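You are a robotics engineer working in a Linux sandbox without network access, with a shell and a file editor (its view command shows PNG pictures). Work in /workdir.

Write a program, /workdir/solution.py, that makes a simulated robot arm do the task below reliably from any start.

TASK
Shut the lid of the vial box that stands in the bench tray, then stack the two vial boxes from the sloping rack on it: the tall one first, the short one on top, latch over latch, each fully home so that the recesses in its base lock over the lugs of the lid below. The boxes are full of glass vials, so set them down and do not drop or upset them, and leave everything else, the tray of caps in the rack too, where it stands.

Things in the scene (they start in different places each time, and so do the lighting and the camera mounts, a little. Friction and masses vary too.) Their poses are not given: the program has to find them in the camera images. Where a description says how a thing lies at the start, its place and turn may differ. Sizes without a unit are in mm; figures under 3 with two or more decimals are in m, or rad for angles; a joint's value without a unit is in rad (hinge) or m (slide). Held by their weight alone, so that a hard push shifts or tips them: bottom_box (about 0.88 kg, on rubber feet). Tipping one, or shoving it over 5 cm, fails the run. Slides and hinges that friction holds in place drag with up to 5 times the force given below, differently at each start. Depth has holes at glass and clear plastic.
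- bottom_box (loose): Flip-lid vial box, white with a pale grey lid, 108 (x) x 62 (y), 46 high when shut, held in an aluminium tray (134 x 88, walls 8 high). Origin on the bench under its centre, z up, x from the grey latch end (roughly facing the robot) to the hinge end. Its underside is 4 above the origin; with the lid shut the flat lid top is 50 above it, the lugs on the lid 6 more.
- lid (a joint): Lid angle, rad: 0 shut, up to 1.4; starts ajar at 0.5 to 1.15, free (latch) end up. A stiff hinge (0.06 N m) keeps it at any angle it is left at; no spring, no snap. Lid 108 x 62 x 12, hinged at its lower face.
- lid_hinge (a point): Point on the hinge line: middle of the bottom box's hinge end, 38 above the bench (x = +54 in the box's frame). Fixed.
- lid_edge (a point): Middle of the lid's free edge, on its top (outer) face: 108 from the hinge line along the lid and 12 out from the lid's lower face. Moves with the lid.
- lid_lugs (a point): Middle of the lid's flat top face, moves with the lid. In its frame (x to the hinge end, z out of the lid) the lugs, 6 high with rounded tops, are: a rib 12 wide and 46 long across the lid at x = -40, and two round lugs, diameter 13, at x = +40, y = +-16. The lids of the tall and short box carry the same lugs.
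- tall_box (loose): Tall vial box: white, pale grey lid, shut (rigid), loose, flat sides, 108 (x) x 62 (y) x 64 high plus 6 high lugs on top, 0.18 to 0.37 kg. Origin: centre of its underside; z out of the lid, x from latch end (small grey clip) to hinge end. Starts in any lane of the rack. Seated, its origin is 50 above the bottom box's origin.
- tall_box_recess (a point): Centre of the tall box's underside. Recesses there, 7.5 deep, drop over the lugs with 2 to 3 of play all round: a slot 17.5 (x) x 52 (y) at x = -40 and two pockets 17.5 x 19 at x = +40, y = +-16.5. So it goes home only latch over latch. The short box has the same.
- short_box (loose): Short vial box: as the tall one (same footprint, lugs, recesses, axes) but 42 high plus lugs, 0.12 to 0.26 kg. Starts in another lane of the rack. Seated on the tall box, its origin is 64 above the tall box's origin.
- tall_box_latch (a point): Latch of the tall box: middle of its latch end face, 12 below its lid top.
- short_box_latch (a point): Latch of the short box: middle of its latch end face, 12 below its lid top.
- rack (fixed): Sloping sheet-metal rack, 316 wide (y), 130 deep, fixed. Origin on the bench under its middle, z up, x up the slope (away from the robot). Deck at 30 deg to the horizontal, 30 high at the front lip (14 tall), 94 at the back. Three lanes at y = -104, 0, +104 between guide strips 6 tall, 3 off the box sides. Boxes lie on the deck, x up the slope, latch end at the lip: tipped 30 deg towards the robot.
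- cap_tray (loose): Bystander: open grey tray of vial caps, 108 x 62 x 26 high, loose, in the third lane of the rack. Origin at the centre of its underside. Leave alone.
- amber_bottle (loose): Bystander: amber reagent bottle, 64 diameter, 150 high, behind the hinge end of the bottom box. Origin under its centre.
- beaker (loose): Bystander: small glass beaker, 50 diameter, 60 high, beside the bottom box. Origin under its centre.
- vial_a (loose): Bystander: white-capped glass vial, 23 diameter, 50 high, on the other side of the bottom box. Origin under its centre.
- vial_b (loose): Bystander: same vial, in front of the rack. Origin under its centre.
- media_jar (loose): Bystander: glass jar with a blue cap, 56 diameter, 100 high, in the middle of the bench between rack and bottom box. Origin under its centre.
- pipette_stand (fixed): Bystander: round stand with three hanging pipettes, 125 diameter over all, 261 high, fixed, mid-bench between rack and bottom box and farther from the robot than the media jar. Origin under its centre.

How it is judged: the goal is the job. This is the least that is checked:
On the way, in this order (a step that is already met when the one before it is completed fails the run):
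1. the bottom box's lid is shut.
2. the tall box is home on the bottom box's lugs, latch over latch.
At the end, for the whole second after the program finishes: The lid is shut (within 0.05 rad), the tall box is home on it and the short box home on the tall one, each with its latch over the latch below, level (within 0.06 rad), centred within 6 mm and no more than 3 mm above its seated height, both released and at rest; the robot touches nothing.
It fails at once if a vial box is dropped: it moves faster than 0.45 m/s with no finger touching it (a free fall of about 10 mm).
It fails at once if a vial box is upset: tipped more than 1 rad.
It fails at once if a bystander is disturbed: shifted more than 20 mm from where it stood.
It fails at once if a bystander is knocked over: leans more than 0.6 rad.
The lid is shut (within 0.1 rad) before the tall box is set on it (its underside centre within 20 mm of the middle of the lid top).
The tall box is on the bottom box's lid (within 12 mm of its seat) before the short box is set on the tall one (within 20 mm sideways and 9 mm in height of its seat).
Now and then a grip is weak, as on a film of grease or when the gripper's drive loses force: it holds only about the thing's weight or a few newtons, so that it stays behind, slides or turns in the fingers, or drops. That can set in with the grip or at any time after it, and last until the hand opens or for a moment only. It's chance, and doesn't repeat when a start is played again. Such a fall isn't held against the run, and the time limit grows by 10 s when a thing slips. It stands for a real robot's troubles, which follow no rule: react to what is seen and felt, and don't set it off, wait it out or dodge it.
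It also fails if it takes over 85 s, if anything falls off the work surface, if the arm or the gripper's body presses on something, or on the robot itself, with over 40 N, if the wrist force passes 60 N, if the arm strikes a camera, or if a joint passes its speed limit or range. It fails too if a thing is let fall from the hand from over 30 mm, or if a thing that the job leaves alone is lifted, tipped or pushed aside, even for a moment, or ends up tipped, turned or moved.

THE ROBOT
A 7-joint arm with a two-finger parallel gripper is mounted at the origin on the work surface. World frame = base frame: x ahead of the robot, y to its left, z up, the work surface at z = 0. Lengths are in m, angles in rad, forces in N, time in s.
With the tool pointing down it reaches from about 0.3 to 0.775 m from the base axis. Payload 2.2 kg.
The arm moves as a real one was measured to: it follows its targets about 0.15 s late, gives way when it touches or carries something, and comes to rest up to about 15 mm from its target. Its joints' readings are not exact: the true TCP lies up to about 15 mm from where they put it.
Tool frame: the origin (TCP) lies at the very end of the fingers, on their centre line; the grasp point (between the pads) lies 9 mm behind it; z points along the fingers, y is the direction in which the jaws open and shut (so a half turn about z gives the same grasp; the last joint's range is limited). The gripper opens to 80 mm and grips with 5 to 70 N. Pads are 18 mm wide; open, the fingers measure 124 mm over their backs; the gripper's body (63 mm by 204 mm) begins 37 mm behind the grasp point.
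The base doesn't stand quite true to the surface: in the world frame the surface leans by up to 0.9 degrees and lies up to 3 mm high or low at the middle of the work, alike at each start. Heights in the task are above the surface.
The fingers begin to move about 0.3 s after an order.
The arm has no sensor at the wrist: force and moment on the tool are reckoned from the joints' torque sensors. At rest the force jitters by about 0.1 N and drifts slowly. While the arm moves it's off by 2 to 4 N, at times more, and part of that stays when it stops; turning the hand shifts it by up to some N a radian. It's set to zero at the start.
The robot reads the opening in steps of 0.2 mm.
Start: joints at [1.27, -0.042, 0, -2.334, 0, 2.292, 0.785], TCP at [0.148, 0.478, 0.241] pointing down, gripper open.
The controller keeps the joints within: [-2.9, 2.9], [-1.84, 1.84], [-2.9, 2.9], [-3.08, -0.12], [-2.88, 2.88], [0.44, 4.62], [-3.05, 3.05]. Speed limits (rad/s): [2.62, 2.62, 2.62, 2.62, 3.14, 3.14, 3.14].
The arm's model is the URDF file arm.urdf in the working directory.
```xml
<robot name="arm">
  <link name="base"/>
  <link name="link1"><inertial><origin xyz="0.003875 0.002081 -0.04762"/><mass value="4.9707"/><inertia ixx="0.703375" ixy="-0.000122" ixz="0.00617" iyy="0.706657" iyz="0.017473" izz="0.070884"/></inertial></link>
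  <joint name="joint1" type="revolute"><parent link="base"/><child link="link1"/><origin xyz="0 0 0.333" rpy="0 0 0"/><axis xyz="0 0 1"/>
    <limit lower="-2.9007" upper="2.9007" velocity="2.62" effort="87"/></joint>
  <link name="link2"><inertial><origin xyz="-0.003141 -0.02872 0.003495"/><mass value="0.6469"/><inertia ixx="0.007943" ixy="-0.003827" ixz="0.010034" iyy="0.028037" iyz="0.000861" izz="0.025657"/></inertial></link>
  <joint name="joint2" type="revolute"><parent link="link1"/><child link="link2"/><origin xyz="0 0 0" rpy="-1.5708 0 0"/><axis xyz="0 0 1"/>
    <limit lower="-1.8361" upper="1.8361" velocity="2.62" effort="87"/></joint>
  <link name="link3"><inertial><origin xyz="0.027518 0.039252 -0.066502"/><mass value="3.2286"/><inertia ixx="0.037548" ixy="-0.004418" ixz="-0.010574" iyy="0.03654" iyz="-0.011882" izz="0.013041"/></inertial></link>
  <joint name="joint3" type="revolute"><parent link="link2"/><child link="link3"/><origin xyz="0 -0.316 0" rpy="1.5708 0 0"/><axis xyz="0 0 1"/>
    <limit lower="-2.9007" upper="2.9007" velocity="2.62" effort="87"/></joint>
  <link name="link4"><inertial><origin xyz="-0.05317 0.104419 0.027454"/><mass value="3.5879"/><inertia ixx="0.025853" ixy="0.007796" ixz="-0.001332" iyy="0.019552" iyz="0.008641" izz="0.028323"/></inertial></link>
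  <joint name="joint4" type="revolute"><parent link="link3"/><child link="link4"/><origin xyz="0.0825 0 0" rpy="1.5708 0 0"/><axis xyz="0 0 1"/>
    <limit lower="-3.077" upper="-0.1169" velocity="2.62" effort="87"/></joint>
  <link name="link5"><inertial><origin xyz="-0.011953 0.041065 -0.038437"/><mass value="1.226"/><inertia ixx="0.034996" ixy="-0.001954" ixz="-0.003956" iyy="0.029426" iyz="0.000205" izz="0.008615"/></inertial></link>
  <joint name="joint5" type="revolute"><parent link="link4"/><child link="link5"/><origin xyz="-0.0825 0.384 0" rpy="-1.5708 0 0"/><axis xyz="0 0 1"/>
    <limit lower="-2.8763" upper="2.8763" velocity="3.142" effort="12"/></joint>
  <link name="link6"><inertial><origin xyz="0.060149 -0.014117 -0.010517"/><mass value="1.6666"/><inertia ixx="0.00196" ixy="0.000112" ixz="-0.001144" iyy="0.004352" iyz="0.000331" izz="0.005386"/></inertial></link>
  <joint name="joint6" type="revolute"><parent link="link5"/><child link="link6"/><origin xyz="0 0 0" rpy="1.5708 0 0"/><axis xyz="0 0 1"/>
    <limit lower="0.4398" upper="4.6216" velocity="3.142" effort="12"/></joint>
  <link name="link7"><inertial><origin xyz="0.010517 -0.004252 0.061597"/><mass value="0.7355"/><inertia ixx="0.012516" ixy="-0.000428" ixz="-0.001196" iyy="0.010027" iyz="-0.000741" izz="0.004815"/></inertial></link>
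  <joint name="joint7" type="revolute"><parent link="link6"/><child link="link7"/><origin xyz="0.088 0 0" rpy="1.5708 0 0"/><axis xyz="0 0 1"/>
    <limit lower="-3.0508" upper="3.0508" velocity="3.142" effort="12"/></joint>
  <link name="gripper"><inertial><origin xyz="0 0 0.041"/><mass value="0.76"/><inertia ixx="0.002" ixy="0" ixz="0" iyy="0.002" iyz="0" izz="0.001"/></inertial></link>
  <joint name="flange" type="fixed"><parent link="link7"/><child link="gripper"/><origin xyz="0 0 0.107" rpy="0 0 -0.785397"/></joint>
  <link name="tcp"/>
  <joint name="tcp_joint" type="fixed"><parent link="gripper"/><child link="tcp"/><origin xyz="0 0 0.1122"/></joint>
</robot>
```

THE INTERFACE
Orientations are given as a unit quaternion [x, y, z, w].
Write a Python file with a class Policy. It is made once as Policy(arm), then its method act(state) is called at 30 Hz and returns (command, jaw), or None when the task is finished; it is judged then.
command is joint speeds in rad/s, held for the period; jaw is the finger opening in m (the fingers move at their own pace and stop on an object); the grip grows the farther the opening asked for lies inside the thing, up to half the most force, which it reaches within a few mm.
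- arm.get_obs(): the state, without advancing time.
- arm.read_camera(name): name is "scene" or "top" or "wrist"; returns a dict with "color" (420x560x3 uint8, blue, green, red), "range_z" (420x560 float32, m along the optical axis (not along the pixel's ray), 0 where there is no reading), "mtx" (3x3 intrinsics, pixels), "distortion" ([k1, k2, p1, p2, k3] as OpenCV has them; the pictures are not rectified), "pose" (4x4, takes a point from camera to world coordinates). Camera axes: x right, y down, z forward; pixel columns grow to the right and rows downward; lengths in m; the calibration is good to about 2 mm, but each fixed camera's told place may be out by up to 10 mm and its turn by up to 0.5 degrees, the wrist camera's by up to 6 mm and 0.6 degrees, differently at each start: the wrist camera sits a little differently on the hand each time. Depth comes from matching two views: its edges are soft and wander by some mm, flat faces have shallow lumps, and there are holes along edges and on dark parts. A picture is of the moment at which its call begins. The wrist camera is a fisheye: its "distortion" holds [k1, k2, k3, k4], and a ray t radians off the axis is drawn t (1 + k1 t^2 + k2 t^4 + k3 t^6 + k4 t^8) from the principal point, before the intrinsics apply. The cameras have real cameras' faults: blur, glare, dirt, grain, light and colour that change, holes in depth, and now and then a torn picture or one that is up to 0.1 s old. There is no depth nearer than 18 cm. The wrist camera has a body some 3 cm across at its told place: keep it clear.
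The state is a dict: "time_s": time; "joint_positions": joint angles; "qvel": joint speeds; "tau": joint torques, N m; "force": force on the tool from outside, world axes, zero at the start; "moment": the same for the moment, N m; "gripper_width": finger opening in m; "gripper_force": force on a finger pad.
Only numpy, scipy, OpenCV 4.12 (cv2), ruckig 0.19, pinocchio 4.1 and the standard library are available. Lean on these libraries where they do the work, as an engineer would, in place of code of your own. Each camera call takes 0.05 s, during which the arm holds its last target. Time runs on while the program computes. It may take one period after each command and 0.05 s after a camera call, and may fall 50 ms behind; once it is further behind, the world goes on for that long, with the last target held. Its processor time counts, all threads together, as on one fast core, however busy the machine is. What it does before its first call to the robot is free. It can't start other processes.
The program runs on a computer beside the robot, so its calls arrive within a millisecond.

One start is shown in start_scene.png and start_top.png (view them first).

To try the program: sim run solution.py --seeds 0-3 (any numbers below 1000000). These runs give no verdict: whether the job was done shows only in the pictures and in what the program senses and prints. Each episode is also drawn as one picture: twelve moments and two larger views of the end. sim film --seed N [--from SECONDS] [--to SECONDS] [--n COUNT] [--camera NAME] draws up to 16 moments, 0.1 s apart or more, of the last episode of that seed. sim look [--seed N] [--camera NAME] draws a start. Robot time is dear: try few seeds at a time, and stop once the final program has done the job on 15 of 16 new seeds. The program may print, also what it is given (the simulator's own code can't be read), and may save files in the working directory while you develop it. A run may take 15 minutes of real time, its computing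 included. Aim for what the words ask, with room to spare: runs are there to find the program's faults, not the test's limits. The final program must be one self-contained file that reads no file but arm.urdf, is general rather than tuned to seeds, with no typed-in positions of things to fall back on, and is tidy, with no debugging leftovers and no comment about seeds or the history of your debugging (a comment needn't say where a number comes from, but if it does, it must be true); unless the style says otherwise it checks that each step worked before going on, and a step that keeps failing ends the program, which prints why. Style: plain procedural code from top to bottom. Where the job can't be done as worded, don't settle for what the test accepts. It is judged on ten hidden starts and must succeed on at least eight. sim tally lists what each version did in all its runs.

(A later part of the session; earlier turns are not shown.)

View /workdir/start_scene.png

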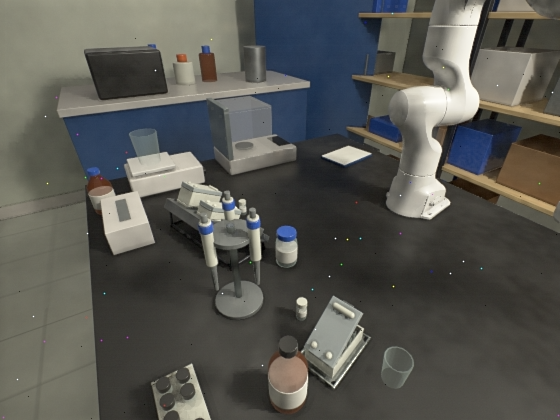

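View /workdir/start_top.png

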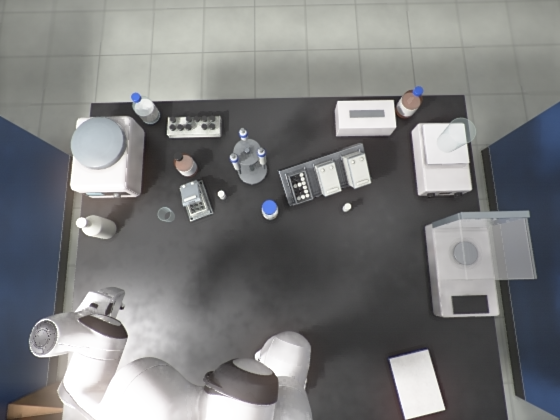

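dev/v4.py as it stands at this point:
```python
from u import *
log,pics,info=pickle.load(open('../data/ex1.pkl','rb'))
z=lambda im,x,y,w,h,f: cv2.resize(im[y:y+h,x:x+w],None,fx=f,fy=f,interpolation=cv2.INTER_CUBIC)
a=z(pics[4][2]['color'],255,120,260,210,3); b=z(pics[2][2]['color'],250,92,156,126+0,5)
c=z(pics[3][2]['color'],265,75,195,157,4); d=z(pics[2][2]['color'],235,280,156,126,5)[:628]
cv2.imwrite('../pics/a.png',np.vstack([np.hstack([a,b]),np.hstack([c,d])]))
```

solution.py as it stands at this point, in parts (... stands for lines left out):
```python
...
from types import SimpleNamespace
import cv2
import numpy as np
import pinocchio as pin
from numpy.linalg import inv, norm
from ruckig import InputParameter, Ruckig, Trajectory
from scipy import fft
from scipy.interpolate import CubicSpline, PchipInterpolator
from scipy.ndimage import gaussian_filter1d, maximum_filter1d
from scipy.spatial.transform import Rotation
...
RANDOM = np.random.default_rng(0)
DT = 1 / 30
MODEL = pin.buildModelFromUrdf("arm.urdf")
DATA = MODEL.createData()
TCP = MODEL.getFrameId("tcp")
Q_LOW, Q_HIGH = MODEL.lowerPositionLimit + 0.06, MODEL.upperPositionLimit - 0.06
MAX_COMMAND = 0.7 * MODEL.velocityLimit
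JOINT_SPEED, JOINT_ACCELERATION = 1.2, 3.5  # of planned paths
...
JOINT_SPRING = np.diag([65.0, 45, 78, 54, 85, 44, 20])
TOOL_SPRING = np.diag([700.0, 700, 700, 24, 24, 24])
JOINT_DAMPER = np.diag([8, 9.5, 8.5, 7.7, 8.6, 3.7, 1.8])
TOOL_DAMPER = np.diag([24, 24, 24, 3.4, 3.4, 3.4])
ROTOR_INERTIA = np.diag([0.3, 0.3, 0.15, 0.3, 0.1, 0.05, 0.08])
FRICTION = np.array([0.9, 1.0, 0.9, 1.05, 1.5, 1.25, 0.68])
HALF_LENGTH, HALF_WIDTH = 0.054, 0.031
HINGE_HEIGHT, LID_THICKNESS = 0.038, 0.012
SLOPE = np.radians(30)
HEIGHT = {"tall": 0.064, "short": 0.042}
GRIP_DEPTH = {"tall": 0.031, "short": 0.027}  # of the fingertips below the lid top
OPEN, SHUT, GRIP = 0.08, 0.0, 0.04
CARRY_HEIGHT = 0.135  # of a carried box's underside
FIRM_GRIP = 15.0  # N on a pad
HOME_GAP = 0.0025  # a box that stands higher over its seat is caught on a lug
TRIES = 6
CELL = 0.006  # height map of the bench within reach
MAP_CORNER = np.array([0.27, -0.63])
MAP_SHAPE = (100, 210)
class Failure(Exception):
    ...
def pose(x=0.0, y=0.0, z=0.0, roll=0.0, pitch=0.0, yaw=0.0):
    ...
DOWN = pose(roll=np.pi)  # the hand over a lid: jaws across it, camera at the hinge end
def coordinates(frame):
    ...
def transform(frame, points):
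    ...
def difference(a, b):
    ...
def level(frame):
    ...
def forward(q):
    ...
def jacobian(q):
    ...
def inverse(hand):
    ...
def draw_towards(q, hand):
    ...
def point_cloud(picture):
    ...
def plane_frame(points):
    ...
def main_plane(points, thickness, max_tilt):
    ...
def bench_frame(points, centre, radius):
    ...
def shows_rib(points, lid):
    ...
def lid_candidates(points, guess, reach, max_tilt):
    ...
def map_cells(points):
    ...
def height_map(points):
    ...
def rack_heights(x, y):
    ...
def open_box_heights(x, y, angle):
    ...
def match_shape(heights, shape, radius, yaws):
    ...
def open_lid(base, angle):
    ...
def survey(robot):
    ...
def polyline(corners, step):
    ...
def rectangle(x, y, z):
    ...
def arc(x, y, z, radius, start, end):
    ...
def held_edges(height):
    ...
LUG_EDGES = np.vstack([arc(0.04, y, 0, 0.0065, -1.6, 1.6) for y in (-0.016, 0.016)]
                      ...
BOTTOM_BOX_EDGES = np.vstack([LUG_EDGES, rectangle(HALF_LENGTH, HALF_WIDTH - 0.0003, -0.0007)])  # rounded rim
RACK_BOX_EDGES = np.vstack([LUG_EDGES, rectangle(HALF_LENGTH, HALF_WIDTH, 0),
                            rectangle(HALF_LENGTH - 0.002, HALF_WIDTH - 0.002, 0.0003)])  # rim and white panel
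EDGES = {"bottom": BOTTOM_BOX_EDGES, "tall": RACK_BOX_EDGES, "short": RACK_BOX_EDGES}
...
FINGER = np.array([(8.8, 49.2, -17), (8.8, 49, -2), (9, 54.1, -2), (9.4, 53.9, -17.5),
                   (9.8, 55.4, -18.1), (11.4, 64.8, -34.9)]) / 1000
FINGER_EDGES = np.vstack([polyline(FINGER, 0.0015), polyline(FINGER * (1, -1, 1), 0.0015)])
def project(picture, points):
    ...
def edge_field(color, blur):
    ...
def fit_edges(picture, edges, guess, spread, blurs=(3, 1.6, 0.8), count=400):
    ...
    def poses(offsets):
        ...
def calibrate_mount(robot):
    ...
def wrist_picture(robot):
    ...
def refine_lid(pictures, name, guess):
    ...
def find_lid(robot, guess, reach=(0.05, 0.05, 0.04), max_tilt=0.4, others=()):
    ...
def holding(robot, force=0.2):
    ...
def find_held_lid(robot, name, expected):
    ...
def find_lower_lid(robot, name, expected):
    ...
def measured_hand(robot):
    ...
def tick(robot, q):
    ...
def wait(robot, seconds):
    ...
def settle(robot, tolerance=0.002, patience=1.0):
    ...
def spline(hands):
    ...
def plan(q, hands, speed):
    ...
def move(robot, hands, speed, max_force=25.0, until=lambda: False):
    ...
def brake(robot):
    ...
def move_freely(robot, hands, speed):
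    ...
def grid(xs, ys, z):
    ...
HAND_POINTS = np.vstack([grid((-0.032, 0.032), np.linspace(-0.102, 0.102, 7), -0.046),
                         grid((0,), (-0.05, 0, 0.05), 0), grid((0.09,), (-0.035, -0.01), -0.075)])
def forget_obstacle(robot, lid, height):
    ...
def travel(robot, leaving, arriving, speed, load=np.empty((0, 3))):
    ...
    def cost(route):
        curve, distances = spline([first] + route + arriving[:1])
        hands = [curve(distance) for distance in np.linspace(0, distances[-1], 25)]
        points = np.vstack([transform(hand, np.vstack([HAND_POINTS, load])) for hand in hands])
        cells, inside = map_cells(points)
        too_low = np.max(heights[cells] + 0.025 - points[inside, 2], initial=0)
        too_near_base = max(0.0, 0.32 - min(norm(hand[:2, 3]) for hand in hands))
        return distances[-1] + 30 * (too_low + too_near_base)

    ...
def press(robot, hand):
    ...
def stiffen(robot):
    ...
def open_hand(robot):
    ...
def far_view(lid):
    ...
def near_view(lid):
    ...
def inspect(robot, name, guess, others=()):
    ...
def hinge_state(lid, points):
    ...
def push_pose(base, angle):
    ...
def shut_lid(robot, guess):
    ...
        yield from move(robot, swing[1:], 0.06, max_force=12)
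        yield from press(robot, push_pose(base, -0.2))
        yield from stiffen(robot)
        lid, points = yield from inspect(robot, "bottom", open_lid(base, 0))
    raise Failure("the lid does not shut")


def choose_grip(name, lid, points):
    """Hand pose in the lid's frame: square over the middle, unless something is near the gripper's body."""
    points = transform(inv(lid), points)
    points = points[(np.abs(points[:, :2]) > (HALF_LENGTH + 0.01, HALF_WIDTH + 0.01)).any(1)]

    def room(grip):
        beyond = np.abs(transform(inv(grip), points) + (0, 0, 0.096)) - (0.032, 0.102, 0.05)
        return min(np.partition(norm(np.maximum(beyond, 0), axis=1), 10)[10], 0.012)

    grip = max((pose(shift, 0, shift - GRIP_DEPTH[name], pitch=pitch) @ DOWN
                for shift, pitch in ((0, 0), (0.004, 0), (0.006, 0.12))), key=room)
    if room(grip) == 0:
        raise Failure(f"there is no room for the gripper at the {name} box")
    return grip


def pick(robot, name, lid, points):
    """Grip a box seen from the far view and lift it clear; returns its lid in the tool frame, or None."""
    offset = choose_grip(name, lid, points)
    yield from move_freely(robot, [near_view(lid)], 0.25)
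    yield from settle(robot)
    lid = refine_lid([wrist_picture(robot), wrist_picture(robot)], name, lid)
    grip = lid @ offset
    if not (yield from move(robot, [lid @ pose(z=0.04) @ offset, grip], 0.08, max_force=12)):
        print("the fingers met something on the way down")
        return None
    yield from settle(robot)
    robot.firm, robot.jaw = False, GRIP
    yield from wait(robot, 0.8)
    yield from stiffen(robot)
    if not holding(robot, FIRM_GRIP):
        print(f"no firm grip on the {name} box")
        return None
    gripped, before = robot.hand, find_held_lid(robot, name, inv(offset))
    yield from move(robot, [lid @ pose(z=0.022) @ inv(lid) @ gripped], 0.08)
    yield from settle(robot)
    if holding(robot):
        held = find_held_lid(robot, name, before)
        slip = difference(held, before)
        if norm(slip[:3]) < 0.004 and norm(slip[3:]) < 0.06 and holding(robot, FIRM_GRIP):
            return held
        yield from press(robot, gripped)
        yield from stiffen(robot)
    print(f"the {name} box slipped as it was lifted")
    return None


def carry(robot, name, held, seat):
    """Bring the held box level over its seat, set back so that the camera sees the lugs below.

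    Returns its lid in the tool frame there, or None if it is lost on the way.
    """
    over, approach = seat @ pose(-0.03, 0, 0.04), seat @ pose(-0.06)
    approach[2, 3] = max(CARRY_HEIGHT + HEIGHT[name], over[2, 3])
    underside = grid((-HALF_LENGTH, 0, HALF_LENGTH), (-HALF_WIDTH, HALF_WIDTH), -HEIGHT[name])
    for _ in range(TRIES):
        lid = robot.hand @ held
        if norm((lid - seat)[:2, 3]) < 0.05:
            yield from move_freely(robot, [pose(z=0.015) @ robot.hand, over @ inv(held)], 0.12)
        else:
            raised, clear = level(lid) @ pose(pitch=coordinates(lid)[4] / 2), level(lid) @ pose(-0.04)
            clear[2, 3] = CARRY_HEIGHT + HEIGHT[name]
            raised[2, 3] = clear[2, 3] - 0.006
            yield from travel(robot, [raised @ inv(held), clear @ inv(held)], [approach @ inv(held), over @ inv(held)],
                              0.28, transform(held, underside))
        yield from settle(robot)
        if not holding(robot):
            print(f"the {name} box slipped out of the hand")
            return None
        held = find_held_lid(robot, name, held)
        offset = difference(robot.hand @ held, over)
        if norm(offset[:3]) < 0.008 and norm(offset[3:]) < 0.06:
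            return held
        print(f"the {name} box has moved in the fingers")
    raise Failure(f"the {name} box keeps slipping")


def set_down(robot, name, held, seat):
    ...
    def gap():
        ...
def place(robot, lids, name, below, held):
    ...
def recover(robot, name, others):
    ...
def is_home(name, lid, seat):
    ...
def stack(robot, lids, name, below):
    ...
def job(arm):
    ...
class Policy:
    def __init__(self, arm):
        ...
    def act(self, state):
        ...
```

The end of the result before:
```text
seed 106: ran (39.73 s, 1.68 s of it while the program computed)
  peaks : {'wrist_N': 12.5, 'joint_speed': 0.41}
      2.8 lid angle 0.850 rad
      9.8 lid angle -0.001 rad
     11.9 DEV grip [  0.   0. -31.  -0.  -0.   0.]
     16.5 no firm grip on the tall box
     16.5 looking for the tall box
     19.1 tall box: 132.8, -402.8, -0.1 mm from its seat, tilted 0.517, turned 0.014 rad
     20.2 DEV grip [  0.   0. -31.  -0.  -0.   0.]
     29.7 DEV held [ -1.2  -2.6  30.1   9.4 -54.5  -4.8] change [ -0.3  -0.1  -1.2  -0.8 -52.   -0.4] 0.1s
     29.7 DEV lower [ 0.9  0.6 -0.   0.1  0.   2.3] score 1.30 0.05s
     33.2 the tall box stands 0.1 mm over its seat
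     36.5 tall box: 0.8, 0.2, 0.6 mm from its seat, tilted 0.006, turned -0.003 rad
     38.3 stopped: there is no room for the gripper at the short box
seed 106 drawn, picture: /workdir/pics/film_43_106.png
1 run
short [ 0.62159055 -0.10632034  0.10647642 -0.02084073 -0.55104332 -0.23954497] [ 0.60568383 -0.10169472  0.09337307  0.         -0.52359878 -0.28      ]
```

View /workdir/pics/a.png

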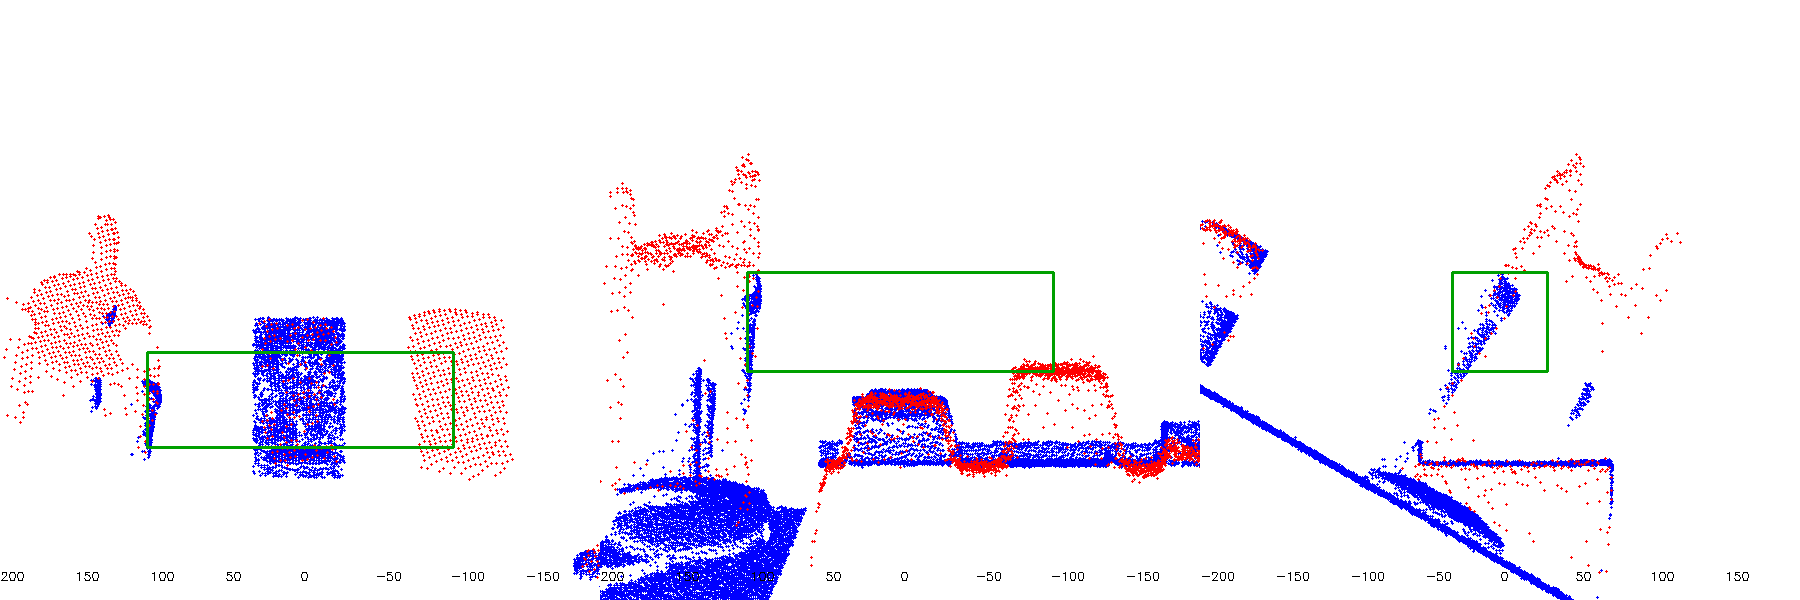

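```bash
cd /workdir && mkdir -p data/lay && cat solution.py > dev/look.py && cat >> dev/look.py <<'E'

import pickle as _pk, time as _tm
class Policy:
    def __init__(s,arm): s.arm=arm
    def act(s,st):
        r=SimpleNamespace(arm=s.arm)
        try: lids=survey(r)
        except Failure as e: print('FAIL',e); return None
        f='/workdir/data/lay/%d.pkl'%_tm.time_ns(); _pk.dump((lids,r.obstacles.astype(np.float32)),open(f,'wb')); print(f)
E
sim run dev/look.py --seeds 200-239 > /tmp/l.txt 2>&1; grep -c FAIL /tmp/l.txt; python3 - <<'P'
import re,os
t=open('/tmp/l.txt').read()
for s,f in re.findall(r'seed (\d+): ran.*?(/workdir/data/lay/\d+.pkl)',t,re.S): os.rename(f,f'/workdir/data/lay/s{s}.pkl')
P
head -5 /tmp/l.txt; cat dev/t4.py; cat > dev/t17.py <<'E'
import sys,pickle,glob; sys.path.insert(0,'/workdir')
from solution import *
out=[]
L={f[10:13]:pickle.load(open(f,'rb')) for f in sorted(glob.glob('data/lay/s*.pkl'))}
L['106']=pickle.load(open('data/r106.pkl','rb'))['survey']
for s,(lids,O) in L.items():
    top=O[(O[:,2]>0.19)&(abs(O[:,1])<0.2)&(O[:,0]>0.45)&(O[:,0]<0.8)]
    c,r=cv2.minEnclosingCircle(top[:,:2].astype(np.float32))
    for n in ('tall','short'):
        F=inv(level(lids[n])); loc=transform(F,O[O[:,2]>0.17]); cc=transform(F,np.array([[*c,0]]))[0]
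        near=loc[(loc[:,0]>-0.13)&(loc[:,0]<0.04)]
        g=np.sort(abs(near[:,1]))[3] if len(near)>3 else 1
        out.append((g,s,n,cc[0],cc[1],r))
    F=inv(level(lids['bottom'])); loc=transform(F,O[O[:,2]>0.11]); near=loc[(loc[:,0]>-0.1)&(loc[:,0]<0.04)&(loc[:,1]**2>0.06**2)]
    out.append((np.sort(abs(near[:,1]))[3] if len(near)>3 else 1,s,'bottom',*transform(F,np.array([[*c,0]]))[0][:2],r))
for o in sorted(out)[:20]: print('%.3f %s %-6s stand at %.3f %.3f r %.3f'%o)
E
python3 dev/t17.py
```

```text
0
seed 200: ran (2.21 s, 0.86 s of it while the program computed)
  peaks (forces smoothed over 0.04 s; joint_speed as a share of its limit): {'wrist_N': 0.05, 'joint_speed': 0.0}
  printed:
    /workdir/data/lay/1799222160489224029.pkl
seed 201: ran (2.18 s, 0.83 s of it while the program computed)
# kinematic dry run of the job's moves on surveyed layouts
import sys,pickle,time; sys.path.insert(0,'/workdir')
import solution as S
from solution import *
np.set_printoptions(precision=2,suppress=True,linewidth=200)
for s in eval(sys.argv[1]):
    d=pickle.load(open(f'data/s{s}.pkl','rb')); q=d['st']['joint_positions']; out=[]
    r=SimpleNamespace(hand=forward(q),history=(q,)*4,target=q,sag=np.zeros(7),trim=np.zeros(7),firm=True,jaw=OPEN,last_held=None)
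    r.arm=SimpleNamespace(read_camera=lambda n:d[n],get_obs=lambda:dict(joint_positions=r.history[-3],qvel=(r.history[-3]-r.history[-4])/DT,force=np.zeros(3),gripper_width=.08))
    L=survey(r); allp=r.obstacles.copy()
    def go(tag,g,load=None):
        Q=[r.history[-1]]; C=[]; t=time.time()
        for c,_ in g: Q.append(r.history[-1]); C.append(c)
        Q=np.array(Q); H=[forward(x) for x in Q]
        P=HAND_POINTS if load is None else np.vstack([HAND_POINTS,load])
        from scipy.spatial import cKDTree
        P=np.vstack([P,grid(np.linspace(-.032,.032,5),np.linspace(-.102,.102,15),-.046),grid((-.032,.032),(-.102,.102),-.1)]); O=r.obstacles
        for k in ('tall','short'): O=O[(np.abs(transform(inv(L[k]),O)+(0,0,.04))>(.085,.07,.055)).any(1)] if tag in('grip','carry') else O
        dist=cKDTree(O).query(np.vstack([transform(h,P) for h in H[::2]]))[0].min()
        PP=np.vstack([transform(h,P) for h in H[::2]]); dd,ii=cKDTree(O).query(PP); k=dd.argmin()
        if dist<0.02: print('      close',tag,'t%.1f'%(k//len(P)*2*DT),P[k%len(P)]*1000,PP[k]*1000,O[ii[k]]*1000,'lid',L['tall'][:3,3]*1000,L['short'][:3,3]*1000)
        roll=max(abs(h[2,1]) for h in H)
        out.append('%s %.1fs v%.1f a%.0f c%.1f roll%.2f z%.2f r%.2f d%.0f'%(tag,len(Q)*DT,np.abs(np.diff(Q,axis=0)).max()/DT,np.abs(np.diff(Q,2,axis=0)).max()/DT**2,np.abs(C).max(),roll,max(h[2,3] for h in H),min(norm(h[:2,3]) for h in H),dist*1000))
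    forget_obstacle(r,L['bottom'],.012)
    go('start',travel(r,[],[far_view(L['bottom'])],.4))
    a=coordinates(L['bottom'])[4]; below=L['bottom']@pose(.054,0,-.012,pitch=-a)@pose(-.054,0,.012)
    list(move(r,[far_view(below)],.3)); print(s,*out); 
    for n in ('tall','short'):
        out=[]; lid=L[n]; forget_obstacle(r,lid,HEIGHT[n]); seat=below@pose(z=HEIGHT[n])
        go('far',travel(r,[],[far_view(lid)],.4)); go('near',move(r,[near_view(lid)],.25))
        grip=lid@pose(z=-GRIP_DEPTH[n])@DOWN; held=inv(grip)@lid
        go('grip',move(r,[lid@pose(z=.012)@DOWN,grip],.08)); list(move(r,[grip@pose(z=-.024)],.08))
        S.find_held_lid=lambda *a:held
        go('carry',carry(r,n,held,seat),transform(held,grid((-.054,0,.054),(-.031,0,.031),-HEIGHT[n])))
        list(move(r,[far_view(seat)],.3)); below=seat; print('   ',' | '.join(out))
0.083 233 short  stand at 0.022 0.144 r 0.063
0.094 106 short  stand at 0.011 0.138 r 0.068
0.094 227 short  stand at 0.053 0.149 r 0.059
0.103 235 short  stand at 0.103 0.363 r 0.061
0.109 218 tall   stand at 0.035 -0.172 r 0.065
0.126 205 short  stand at -0.008 -0.180 r 0.061
0.127 228 tall   stand at 0.081 -0.165 r 0.063
0.132 205 bottom stand at 0.051 0.321 r 0.061
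0.135 231 short  stand at 0.026 0.193 r 0.066
0.141 209 bottom stand at 0.008 -0.202 r 0.064
0.146 237 bottom stand at 0.035 0.316 r 0.064
0.151 232 bottom stand at 0.180 -0.222 r 0.062
0.155 219 bottom stand at 0.097 -0.155 r 0.067
0.157 203 tall   stand at 0.042 -0.199 r 0.064
0.158 230 tall   stand at 0.210 0.317 r 0.067
0.160 213 short  stand at 0.049 0.199 r 0.065
0.160 206 tall   stand at 0.034 -0.223 r 0.065
0.162 232 tall   stand at 0.209 0.515 r 0.062
0.163 226 short  stand at -0.129 -0.199 r 0.064
0.164 233 bottom stand at 0.050 -0.293 r 0.063
```

```bash
cd /workdir && cat > dev/t18.py <<'E'
import sys,pickle,glob; sys.path.insert(0,'/workdir')
from solution import *
rows=[]
for s,n in ((233,'short'),(227,'short'),(235,'short'),(218,'tall')):
    lids,O=pickle.load(open(f'data/lay/s{s}.pkl','rb')); P=transform(inv(level(lids[n])@pose(z=-lids[n][2,3])),O); print(s,coordinates(lids[n]).round(3),coordinates(lids['bottom']).round(3))
    ims=[]
    for ax in ((1,0),(1,2)):
        im=np.full((420,480,3),255,np.uint8)
        u=lambda p:(int(240-p[ax[0]]*1000),int((210 if ax[1]==0 else 380)-p[ax[1]]*1000))
        Q=P[(abs(P[:,0])<0.2)&(abs(P[:,1])<0.24)]; Q=Q[np.argsort(Q[:,2])]
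        C=cv2.applyColorMap(np.clip(Q[:,2]/0.27*255,0,255).astype(np.uint8)[:,None],cv2.COLORMAP_JET)[:,0]
        for p,c in zip(Q,C): cv2.circle(im,u(p),1,tuple(map(int,c)),-1)
        g=pose(z=lids[n][2,3],pitch=-SLOPE)@pose(z=-GRIP_DEPTH[n])@DOWN
        c=transform(g,np.array([(x,y,z) for x in(-.0315,.0315) for y in(-.102,.102) for z in(-.046,-.112)]))
        cv2.rectangle(im,u(c.min(0)),u(c.max(0)),(0,0,0),1); cv2.putText(im,str(s),(5,20),0,.7,(0,0,0),2); ims.append(im)
    rows.append(np.vstack(ims))
cv2.imwrite('pics/a.png',np.hstack(rows))
E
python3 dev/t18.py
```

View /workdir/pics/a.png

```text
233 [ 0.533 -0.085  0.093  0.    -0.524 -0.16 ] [ 0.572  0.352  0.076  0.     0.55  -0.15 ]
227 [ 0.611 -0.216  0.093  0.    -0.524 -0.22 ] [0.499 0.378 0.076 0.    0.55  0.45 ]
235 [ 0.448 -0.414  0.093  0.    -0.524 -0.4  ] [ 0.652  0.153  0.084  0.     0.75  -0.15 ]
218 [ 0.609  0.127  0.112 -0.    -0.524  0.08 ] [ 0.508 -0.193  0.084  0.     0.75  -0.3  ]
```

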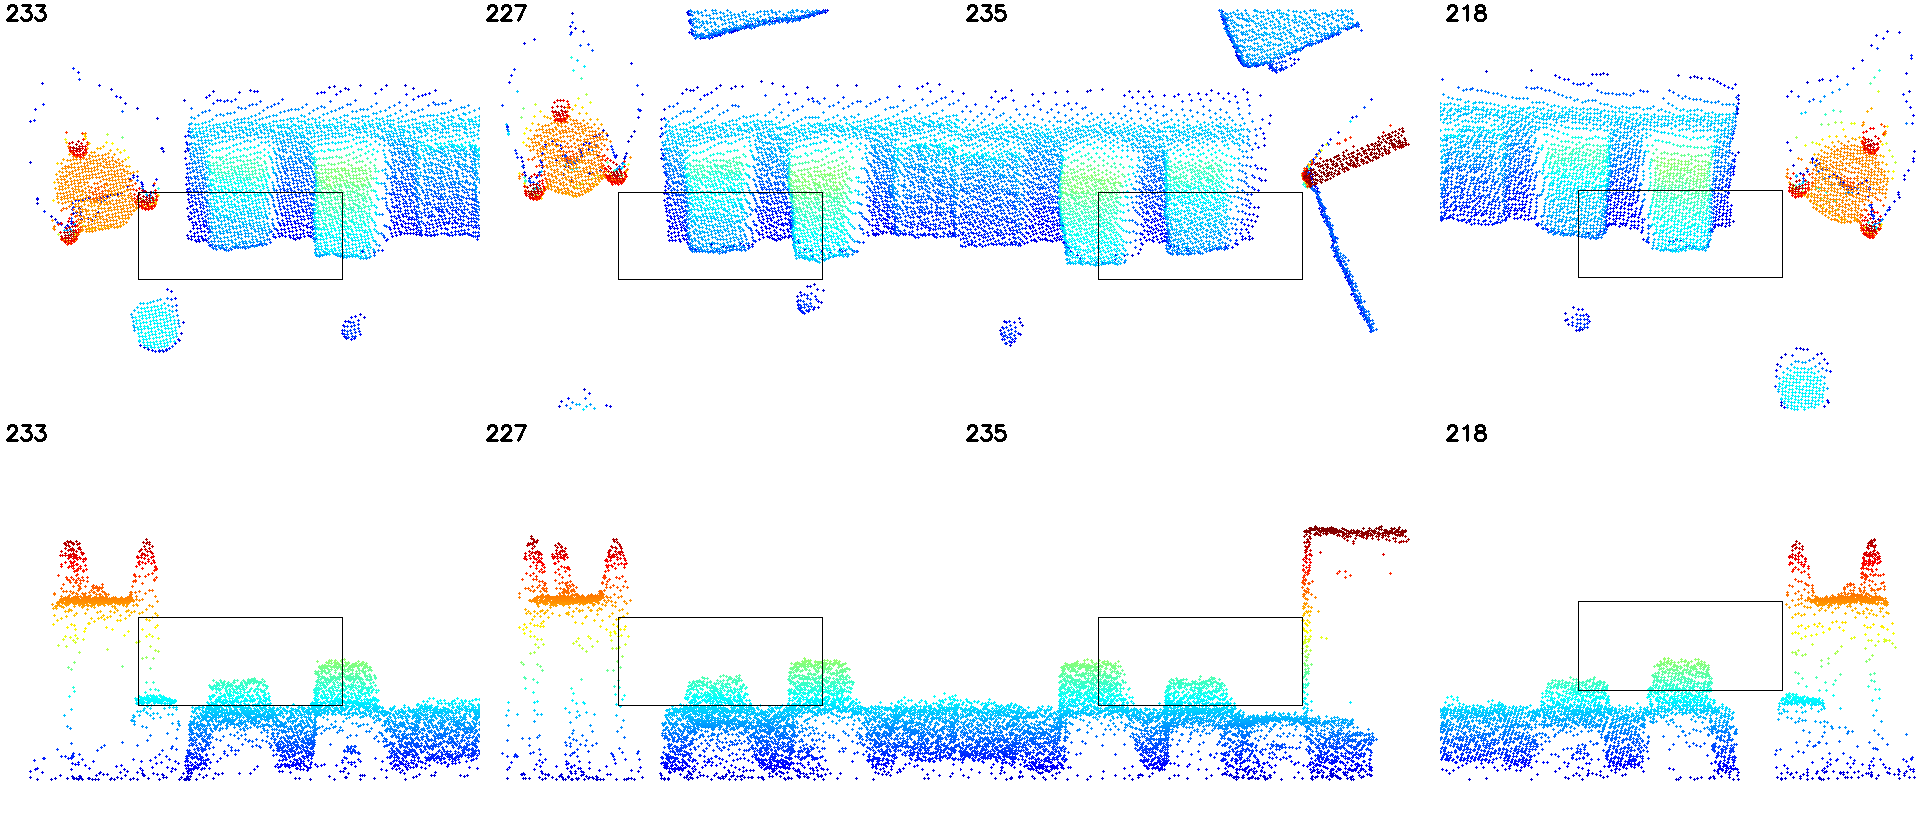

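```bash
cd /workdir && cp solution.py dev/sol_v2.py && python3 - <<'E'
s=open('solution.py').read()
def rep(a,b):
    global s
    assert s.count(a)==1,a
    s=s.replace(a,b)
def cut(a,b,new):
    global s
    i=s.index(a); j=s.index(b); s=s[:i]+new+s[j:]
cut('def choose_grip(','def carry(','''def choose_grip(name, lid, points):
    """Hand pose in the lid's frame: square over the middle if the gripper's wide body has room there.

    Otherwise the hand moves and tips towards the latch end, or as a last resort leans to one side.
    """
    tall_things = points[points[:, 2] > 0.15]  # their tops are too near the camera to have depth
    points = transform(inv(lid), np.vstack([points] + [tall_things + (0, 0, rise) for rise in (0.03, 0.06, 0.09)]))
    points = points[(np.abs(points[:, :2]) > (HALF_LENGTH + 0.01, HALF_WIDTH + 0.01)).any(1)
                    & (np.abs(points[:, 1]) < 0.2) & (points[:, 2] > -0.03)]

    def room(grip):
        """Clearance of the body on its way in along the fingers, up to what is enough."""
        beyond = np.abs(transform(inv(grip), points) + (0, 0, 0.146)) - (0.032, 0.102, 0.1)
        distances = np.sort(np.minimum(norm(np.maximum(beyond, 0), axis=1), 0.009))
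        return distances[10] if len(distances) > 10 else 0.009

    grips = [pose(shift, 0, 0.009 - GRIP_DEPTH[name] + 0.02 * (abs(roll) + abs(pitch)), roll, pitch) @ pose(z=-0.009)
             @ DOWN for roll in (0, 0.12, -0.12, 0.24, -0.24)
             for shift, pitch in ((0, 0), (-0.01, -0.12), (-0.02, -0.24))]
    grip = max(grips, key=room)
    if room(grip) == 0:
        raise Failure(f"there is no room for the gripper at the {name} box")
    return grip


def pick(robot, name, lid, points):
    """Grip a box seen from the far view and lift it clear; returns its lid in the tool frame, or None."""
    offset = choose_grip(name, lid, points)
    lean = coordinates(offset @ DOWN)[3]
    yield from move_freely(robot, [lid @ offset @ pose(z=-back) for back in (0.14, 0.055)], 0.25)
    yield from settle(robot)
    lid = refine_lid([wrist_picture(robot), wrist_picture(robot)], name, lid)
    if not (yield from move(robot, [lid @ offset @ pose(z=-0.04), lid @ offset], 0.08, max_force=12)):
        print("the fingers met something on the way down")
        return None
    yield from settle(robot)
    robot.firm, robot.jaw = False, GRIP
    yield from wait(robot, 0.8)
    yield from stiffen(robot)
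    if not holding(robot, FIRM_GRIP):
        print(f"no firm grip on the {name} box")
        return None
    gripped, before = robot.hand, find_held_lid(robot, name, inv(offset))
    yield from move(robot, [pose(*(0.022 * (lid @ pose(roll=lean))[:3, 2])) @ gripped], 0.08)
    yield from settle(robot)
    if holding(robot):
        held = find_held_lid(robot, name, before)
        slip = difference(held, before)
        if norm(slip[:3]) < 0.004 and norm(slip[3:]) < 0.06 and holding(robot, FIRM_GRIP):
            return held
        yield from press(robot, gripped)
        yield from stiffen(robot)
    print(f"the {name} box slipped as it was lifted")
    return None


''')
rep('''            raised, clear = level(lid) @ pose(pitch=coordinates(lid)[4] / 2), level(lid) @ pose(-0.04)
''','''            aside = level(lid) @ pose(y=-0.17 * coordinates(robot.hand @ DOWN)[3])  # the way the hand leans
            raised, clear = aside @ pose(pitch=coordinates(lid)[4] / 2), aside @ pose(-0.04)
''')
rep('''        points = np.vstack([transform(hand, np.vstack([HAND_POINTS, load])) for hand in hands])
        cells, inside = map_cells(points)
        too_low = np.max(heights[cells] + 0.025 - points[inside, 2], initial=0)
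        too_near_base = max(0.0, 0.32 - min(norm(hand[:2, 3]) for hand in hands))
        return distances[-1] + 30 * (too_low + too_near_base)
''','''        points = np.vstack([transform(hand, np.vstack([HAND_POINTS, load])) for hand in hands])
        cells, inside = map_cells(points)
        too_low = np.maximum(heights[cells] + 0.025 - points[inside, 2], 0)
        too_near_base = max(0.0, 0.32 - min(norm(hand[:2, 3]) for hand in hands))
        return distances[-1] + 30 * (too_low.max(initial=0) + too_near_base) + too_low.sum()
''')
open('solution.py','w').write(s)
E
cat > dev/t19.py <<'E'
# kinematic dry run with clearances
import sys,pickle,glob; sys.path.insert(0,'/workdir')
import solution as S
from solution import *
np.set_printoptions(precision=2,suppress=True,linewidth=200)
LAY={f[10:13]:pickle.load(open(f,'rb')) for f in sorted(glob.glob('data/lay/s*.pkl'))}
LAY['106']=pickle.load(open('data/r106.pkl','rb'))['survey']
def boxd(F,O,c,h): return np.sort(norm(np.maximum(np.abs(transform(inv(F),O)-c)-h,0),axis=1))[2]
for s in (sys.argv[1:] or LAY):
    L,O=LAY[s]; q=np.array([1.27,-0.042,0,-2.334,0,2.292,0.785]); out=[]
    r=SimpleNamespace(hand=forward(q),history=(q,)*4,target=q,sag=np.zeros(7),trim=np.zeros(7),firm=True,jaw=OPEN,obstacles=O.astype(float))
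    r.arm=SimpleNamespace(get_obs=lambda:dict(joint_positions=r.history[-3],qvel=(r.history[-3]-r.history[-4])/DT,force=np.zeros(3),gripper_width=.062,gripper_force=30))
    T=O[(O[:,2]>0.215)]; col=np.vstack([np.c_[T[:,:2],np.full(len(T),z)] for z in (0.155,0.18)])
    def go(tag,g,held=None,n=None):
        Q=[r.history[-1]]; C=[]
        for c,_ in g: Q.append(r.history[-1]); C.append(c)
        Q=np.array(Q); P=np.vstack([r.obstacles,col]); P=P[P[:,2]>0.085][::2]; ds=[]
        for x in Q[::2]:
            h=forward(x); N=P[norm(P-h[:3,3],axis=1)<0.35]
            if len(N)<5: continue
            d=[boxd(h,N,(0,0,-.08),(.032,.102,.034)),boxd(h,N,(.078,-.025,-.089),(.015,)*3),boxd(h,N,(0,0,-.2),(.05,.05,.09))]
            if held is not None: d.append(boxd(h@held,N,(0,0,-HEIGHT[n]/2),(.054,.031,HEIGHT[n]/2)))
            ds.append((min(d),np.argmin(d)))
        k=int(np.argmin([d[0] for d in ds])); m,w=ds[k]
        out.append('%s %.1fs c%.1f d%.0f%s'%(tag,len(Q)*DT,np.abs(C).max(),m*1000,'(%s %.1f)<<'%('BCWL'[w],k*2*DT) if m<0.014 else ''))
    forget_obstacle(r,L['bottom'],.012)
    go('start',travel(r,[],[far_view(L['bottom'])],.4))
    a=coordinates(L['bottom'])[4]; below=L['bottom']@pose(.054,0,-.012,pitch=-a)@pose(-.054,0,.012)
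    list(move(r,[far_view(below)],.3))
    for n in ('tall','short'):
        lid=L[n]; forget_obstacle(r,lid,HEIGHT[n]); seat=below@pose(z=HEIGHT[n])
        go('| far',travel(r,[],[far_view(lid)],.4))
        try: off=choose_grip(n,lid,np.vstack([r.obstacles[r.obstacles[:,2]<0.19],col]))
        except Failure: out.append('NO ROOM'); break
        c=coordinates(off@DOWN)
        if norm(c[3:])>0: out.append('GRIP x%.0f r%.2f p%.2f'%(c[0]*1000,c[3],c[4]))
        held=inv(off); S.find_held_lid=lambda *a:held; S.wrist_picture=lambda r:0; S.refine_lid=lambda p,n,l:l; cg=S.choose_grip; S.choose_grip=lambda *a:off
        go('pick',pick(r,n,lid,None)); S.choose_grip=cg
        go('carry',carry(r,n,held,seat),held,n); r.jaw=OPEN
        list(move(r,[far_view(seat)],.3)); below=seat
    print(s,*out)
E
python3 dev/t19.py
```

```text
200 start 3.2s c1.1 d70 | far 2.3s c0.9 d29 GRIP x0 r-0.00 p-0.00 pick 5.2s c1.3 d32 carry 4.0s c1.6 d32 | far 2.0s c1.0 d68 GRIP x0 r-0.00 p-0.00 pick 5.8s c1.4 d48 carry 3.7s c1.5 d39
201 start 2.6s c1.0 d123 | far 1.9s c1.1 d122 GRIP x0 r-0.00 p-0.00 pick 7.4s c1.8 d31 carry 4.0s c1.8 d31 | far 1.6s c1.2 d174 GRIP x0 r-0.00 p-0.00 pick 12.4s c2.1 d0(B 3.1)<< carry 3.6s c1.8 d44
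202 start 2.8s c1.0 d94 | far 2.1s c0.9 d70 GRIP x0 r-0.00 p-0.00 pick 12.3s c2.2 d34 carry 3.9s c1.7 d29 | far 1.9s c0.9 d76 GRIP x0 r-0.00 p-0.00 pick 4.8s c1.3 d46 carry 3.6s c1.6 d38
203 start 2.8s c1.0 d72 | far 1.8s c0.9 d34 GRIP x0 r-0.00 p-0.00 pick 8.2s c1.8 d40 carry 3.7s c1.8 d33 | far 2.3s c0.9 d54 GRIP x0 r-0.00 p-0.00 pick 5.0s c1.3 d48 carry 4.0s c1.3 d39
204 start 3.1s c1.0 d95 | far 2.7s c0.8 d53 GRIP x0 r-0.00 p-0.00 pick 5.1s c1.3 d29 carry 4.6s c1.7 d39 | far 2.2s c0.9 d96 GRIP x0 r-0.00 p-0.00 pick 8.2s c1.8 d42 carry 5.2s c1.8 d38
205 start 3.3s c1.1 d86 | far 2.5s c0.8 d41 GRIP x0 r-0.00 p-0.00 pick 5.0s c1.2 d63 carry 4.3s c1.8 d33 | far 2.0s c0.8 d52 GRIP x0 r-0.00 p-0.00 pick 4.9s c1.3 d23 carry 3.8s c1.4 d23
206 start 3.2s c1.0 d56 | far 2.2s c0.9 d39 GRIP x0 r-0.00 p-0.00 pick 5.8s c1.2 d61 carry 4.0s c1.6 d32 | far 2.7s c0.8 d42 GRIP x0 r-0.00 p-0.00 pick 5.0s c1.3 d38 carry 4.5s c1.5 d38
207 start 3.1s c1.0 d58 | far 2.7s c0.8 d40 GRIP x0 r-0.00 p-0.00 pick 6.6s c1.8 d33 carry 4.6s c1.7 d32 | far 2.5s c0.8 d66 GRIP x0 r-0.00 p-0.00 pick 11.1s c1.8 d0(C 3.8)<< carry 4.2s c1.4 d38
208 start 2.7s c1.0 d162 | far 2.1s c1.2 d126 GRIP x0 r-0.00 p-0.00 pick 11.8s c1.8 d9(W 3.9)<< carry 4.1s c1.7 d29 | far 2.3s c1.1 d163 GRIP x0 r-0.00 p-0.00 pick 7.1s c1.8 d44 carry 4.2s c1.7 d38
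209 start 2.1s c0.8 d87 | far 1.9s c1.0 d37 GRIP x0 r-0.00 p-0.00 pick 8.8s c1.7 d9(B 2.8)<< carry 3.6s c1.8 d32 | far 2.1s c0.8 d47 GRIP x0 r-0.00 p-0.00 pick 5.4s c1.2 d95 carry 3.8s c1.4 d41
210 start 2.2s c0.8 d96 | far 2.0s c1.2 d113 GRIP x0 r-0.00 p-0.00 pick 8.9s c1.8 d33 carry 5.3s c1.7 d30 | far 2.1s c1.2 d97 GRIP x0 r-0.00 p-0.00 pick 6.0s c1.8 d42 carry 4.2s c1.7 d36
211 start 3.0s c1.2 d53 | far 2.5s c1.3 d64 GRIP x0 r-0.00 p-0.00 pick 5.2s c1.3 d33 carry 4.3s c1.5 d36 | far 2.1s c1.3 d50 GRIP x0 r-0.00 p-0.00 pick 5.5s c1.3 d51 carry 3.9s c1.4 d41
212 start 2.1s c0.9 d92 | far 1.9s c1.0 d105 GRIP x0 r-0.00 p-0.00 pick 5.5s c1.3 d32 carry 3.7s c1.5 d37 | far 1.7s c1.1 d133 GRIP x0 r-0.00 p-0.00 pick 6.7s c1.8 d78 carry 3.4s c1.8 d44
213 start 1.7s c1.2 d153 | far 2.2s c0.9 d71 GRIP x0 r-0.00 p-0.00 pick 5.9s c1.3 d30 carry 3.9s c1.5 d33 | far 1.9s c0.9 d80 GRIP x0 r-0.00 p-0.00 pick 6.0s c1.3 d70 carry 3.6s c1.4 d38
214 start 2.9s c0.9 d73 | far 1.5s c0.9 d88 GRIP x0 r-0.00 p-0.00 pick 13.1s c2.1 d34 carry 3.0s c1.7 d31 | far 1.7s c0.8 d101 GRIP x0 r-0.00 p-0.00 pick 14.7s c1.8 d48 carry 3.1s c1.8 d41
215 start 3.0s c1.0 d119 | far 2.4s c1.1 d92 GRIP x0 r-0.00 p-0.00 pick 5.3s c1.3 d33 carry 4.2s c1.6 d32 | far 2.1s c1.2 d99 GRIP x0 r-0.00 p-0.00 pick 5.9s c1.7 d46 carry 3.9s c1.6 d40
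216 start 2.7s c1.1 d155 | far 2.3s c0.9 d126 GRIP x0 r-0.00 p-0.00 pick 5.6s c1.3 d33 carry 4.1s c1.8 d28 | far 2.1s c0.9 d146 GRIP x0 r-0.00 p-0.00 pick 5.8s c1.3 d52 carry 3.7s c1.2 d42
217 start 2.9s c0.9 d83 | far 2.0s c1.0 d49 GRIP x0 r-0.00 p-0.00 pick 6.8s c1.8 d64 carry 3.7s c1.8 d32 | far 2.5s c0.9 d59 GRIP x-9 r-0.00 p-0.12 pick 5.1s c1.3 d15 carry 4.2s c1.4 d25
218 start 2.8s c1.0 d61 | far 1.6s c0.8 d39 GRIP x0 r-0.00 p-0.00 pick 5.1s c1.2 d10(B 2.9)<< carry 3.3s c1.7 d10(B 0.7)<< | far 1.9s c0.8 d72 GRIP x0 r-0.00 p-0.00 pick 5.0s c1.2 d48 carry 3.4s c1.4 d39
219 start 2.1s c0.8 d70 | far 2.3s c1.3 d48 GRIP x0 r-0.00 p-0.00 pick 5.9s c1.8 d29 carry 4.7s c1.5 d34 | far 2.1s c1.2 d58 GRIP x0 r-0.00 p-0.00 pick 7.8s c1.8 d74 carry 5.5s c1.5 d43
220 start 1.9s c0.8 d93 | far 2.3s c1.1 d87 GRIP x0 r-0.00 p-0.00 pick 5.7s c1.4 d33 carry 4.5s c1.7 d35 | far 2.0s c1.2 d112 GRIP x0 r-0.00 p-0.00 pick 7.3s c1.8 d48 carry 5.3s c1.8 d38
221 start 3.1s c1.1 d100 | far 2.1s c1.1 d97 GRIP x0 r-0.00 p-0.00 pick 10.4s c1.8 d31 carry 7.7s c1.6 d31 | far 2.3s c1.0 d94 GRIP x0 r-0.00 p-0.00 pick 6.5s c1.8 d89 carry 4.8s c1.7 d50
222 start 1.8s c0.9 d49 | far 2.2s c1.3 d41 GRIP x0 r-0.00 p-0.00 pick 5.5s c1.3 d28 carry 4.4s c1.8 d34 | far 2.3s c1.3 d61 GRIP x0 r-0.00 p-0.00 pick 4.9s c1.3 d87 carry 4.3s c1.5 d57
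223 start 2.3s c0.8 d129 | far 2.1s c1.3 d96 GRIP x0 r-0.00 p-0.00 pick 6.5s c1.8 d31 carry 4.0s c1.6 d34 | far 1.7s c0.8 d71 GRIP x0 r-0.00 p-0.00 pick 10.1s c1.8 d0(C 3.3)<< carry 3.8s c1.6 d37
Traceback (most recent call last):
  File "/workdir/dev/t19.py", line 38, in <module>
    go('pick',pick(r,n,lid,None)); S.choose_grip=cg
    ~~^^^^^^^^^^^^^^^^^^^^^^^^^^^
  File "/workdir/dev/t19.py", line 16, in go
    for c,_ in g: Q.append(r.history[-1]); C.append(c)
               ^
  File "/workdir/solution.py", line 724, in pick
    yield from move_freely(robot, [lid @ offset @ pose(z=-back) for back in (0.14, 0.055)], 0.25)
  File "/workdir/solution.py", line 562, in move_freely
    if not (yield from move(robot, hands, speed, until=lambda: robot.jaw == GRIP and not holding(robot))):
            ^^^^^^^^^^^^^^^^^^^^^^^^^^^^^^^^^^^^^^^^^^^^^^^^^^^^^^^^^^^^^^^^^^^^^^^^^^^^^^^^^^^^^^^^^^^^
  File "/workdir/solution.py", line 544, in move
    for q in plan(robot.history[-1], hands, speed):
             ~~~~^^^^^^^^^^^^^^^^^^^^^^^^^^^^^^^^^
  File "/workdir/solution.py", line 525, in plan
    joint_curve = PchipInterpolator(distances, [q] + [inverse(hand) for hand in hands])
                                                      ~~~~~~~^^^^^^
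  File "/workdir/solution.py", line 119, in inverse
    raise Failure("a pose is out of the arm's reach")
solution.Failure: a pose is out of the arm's reach
```

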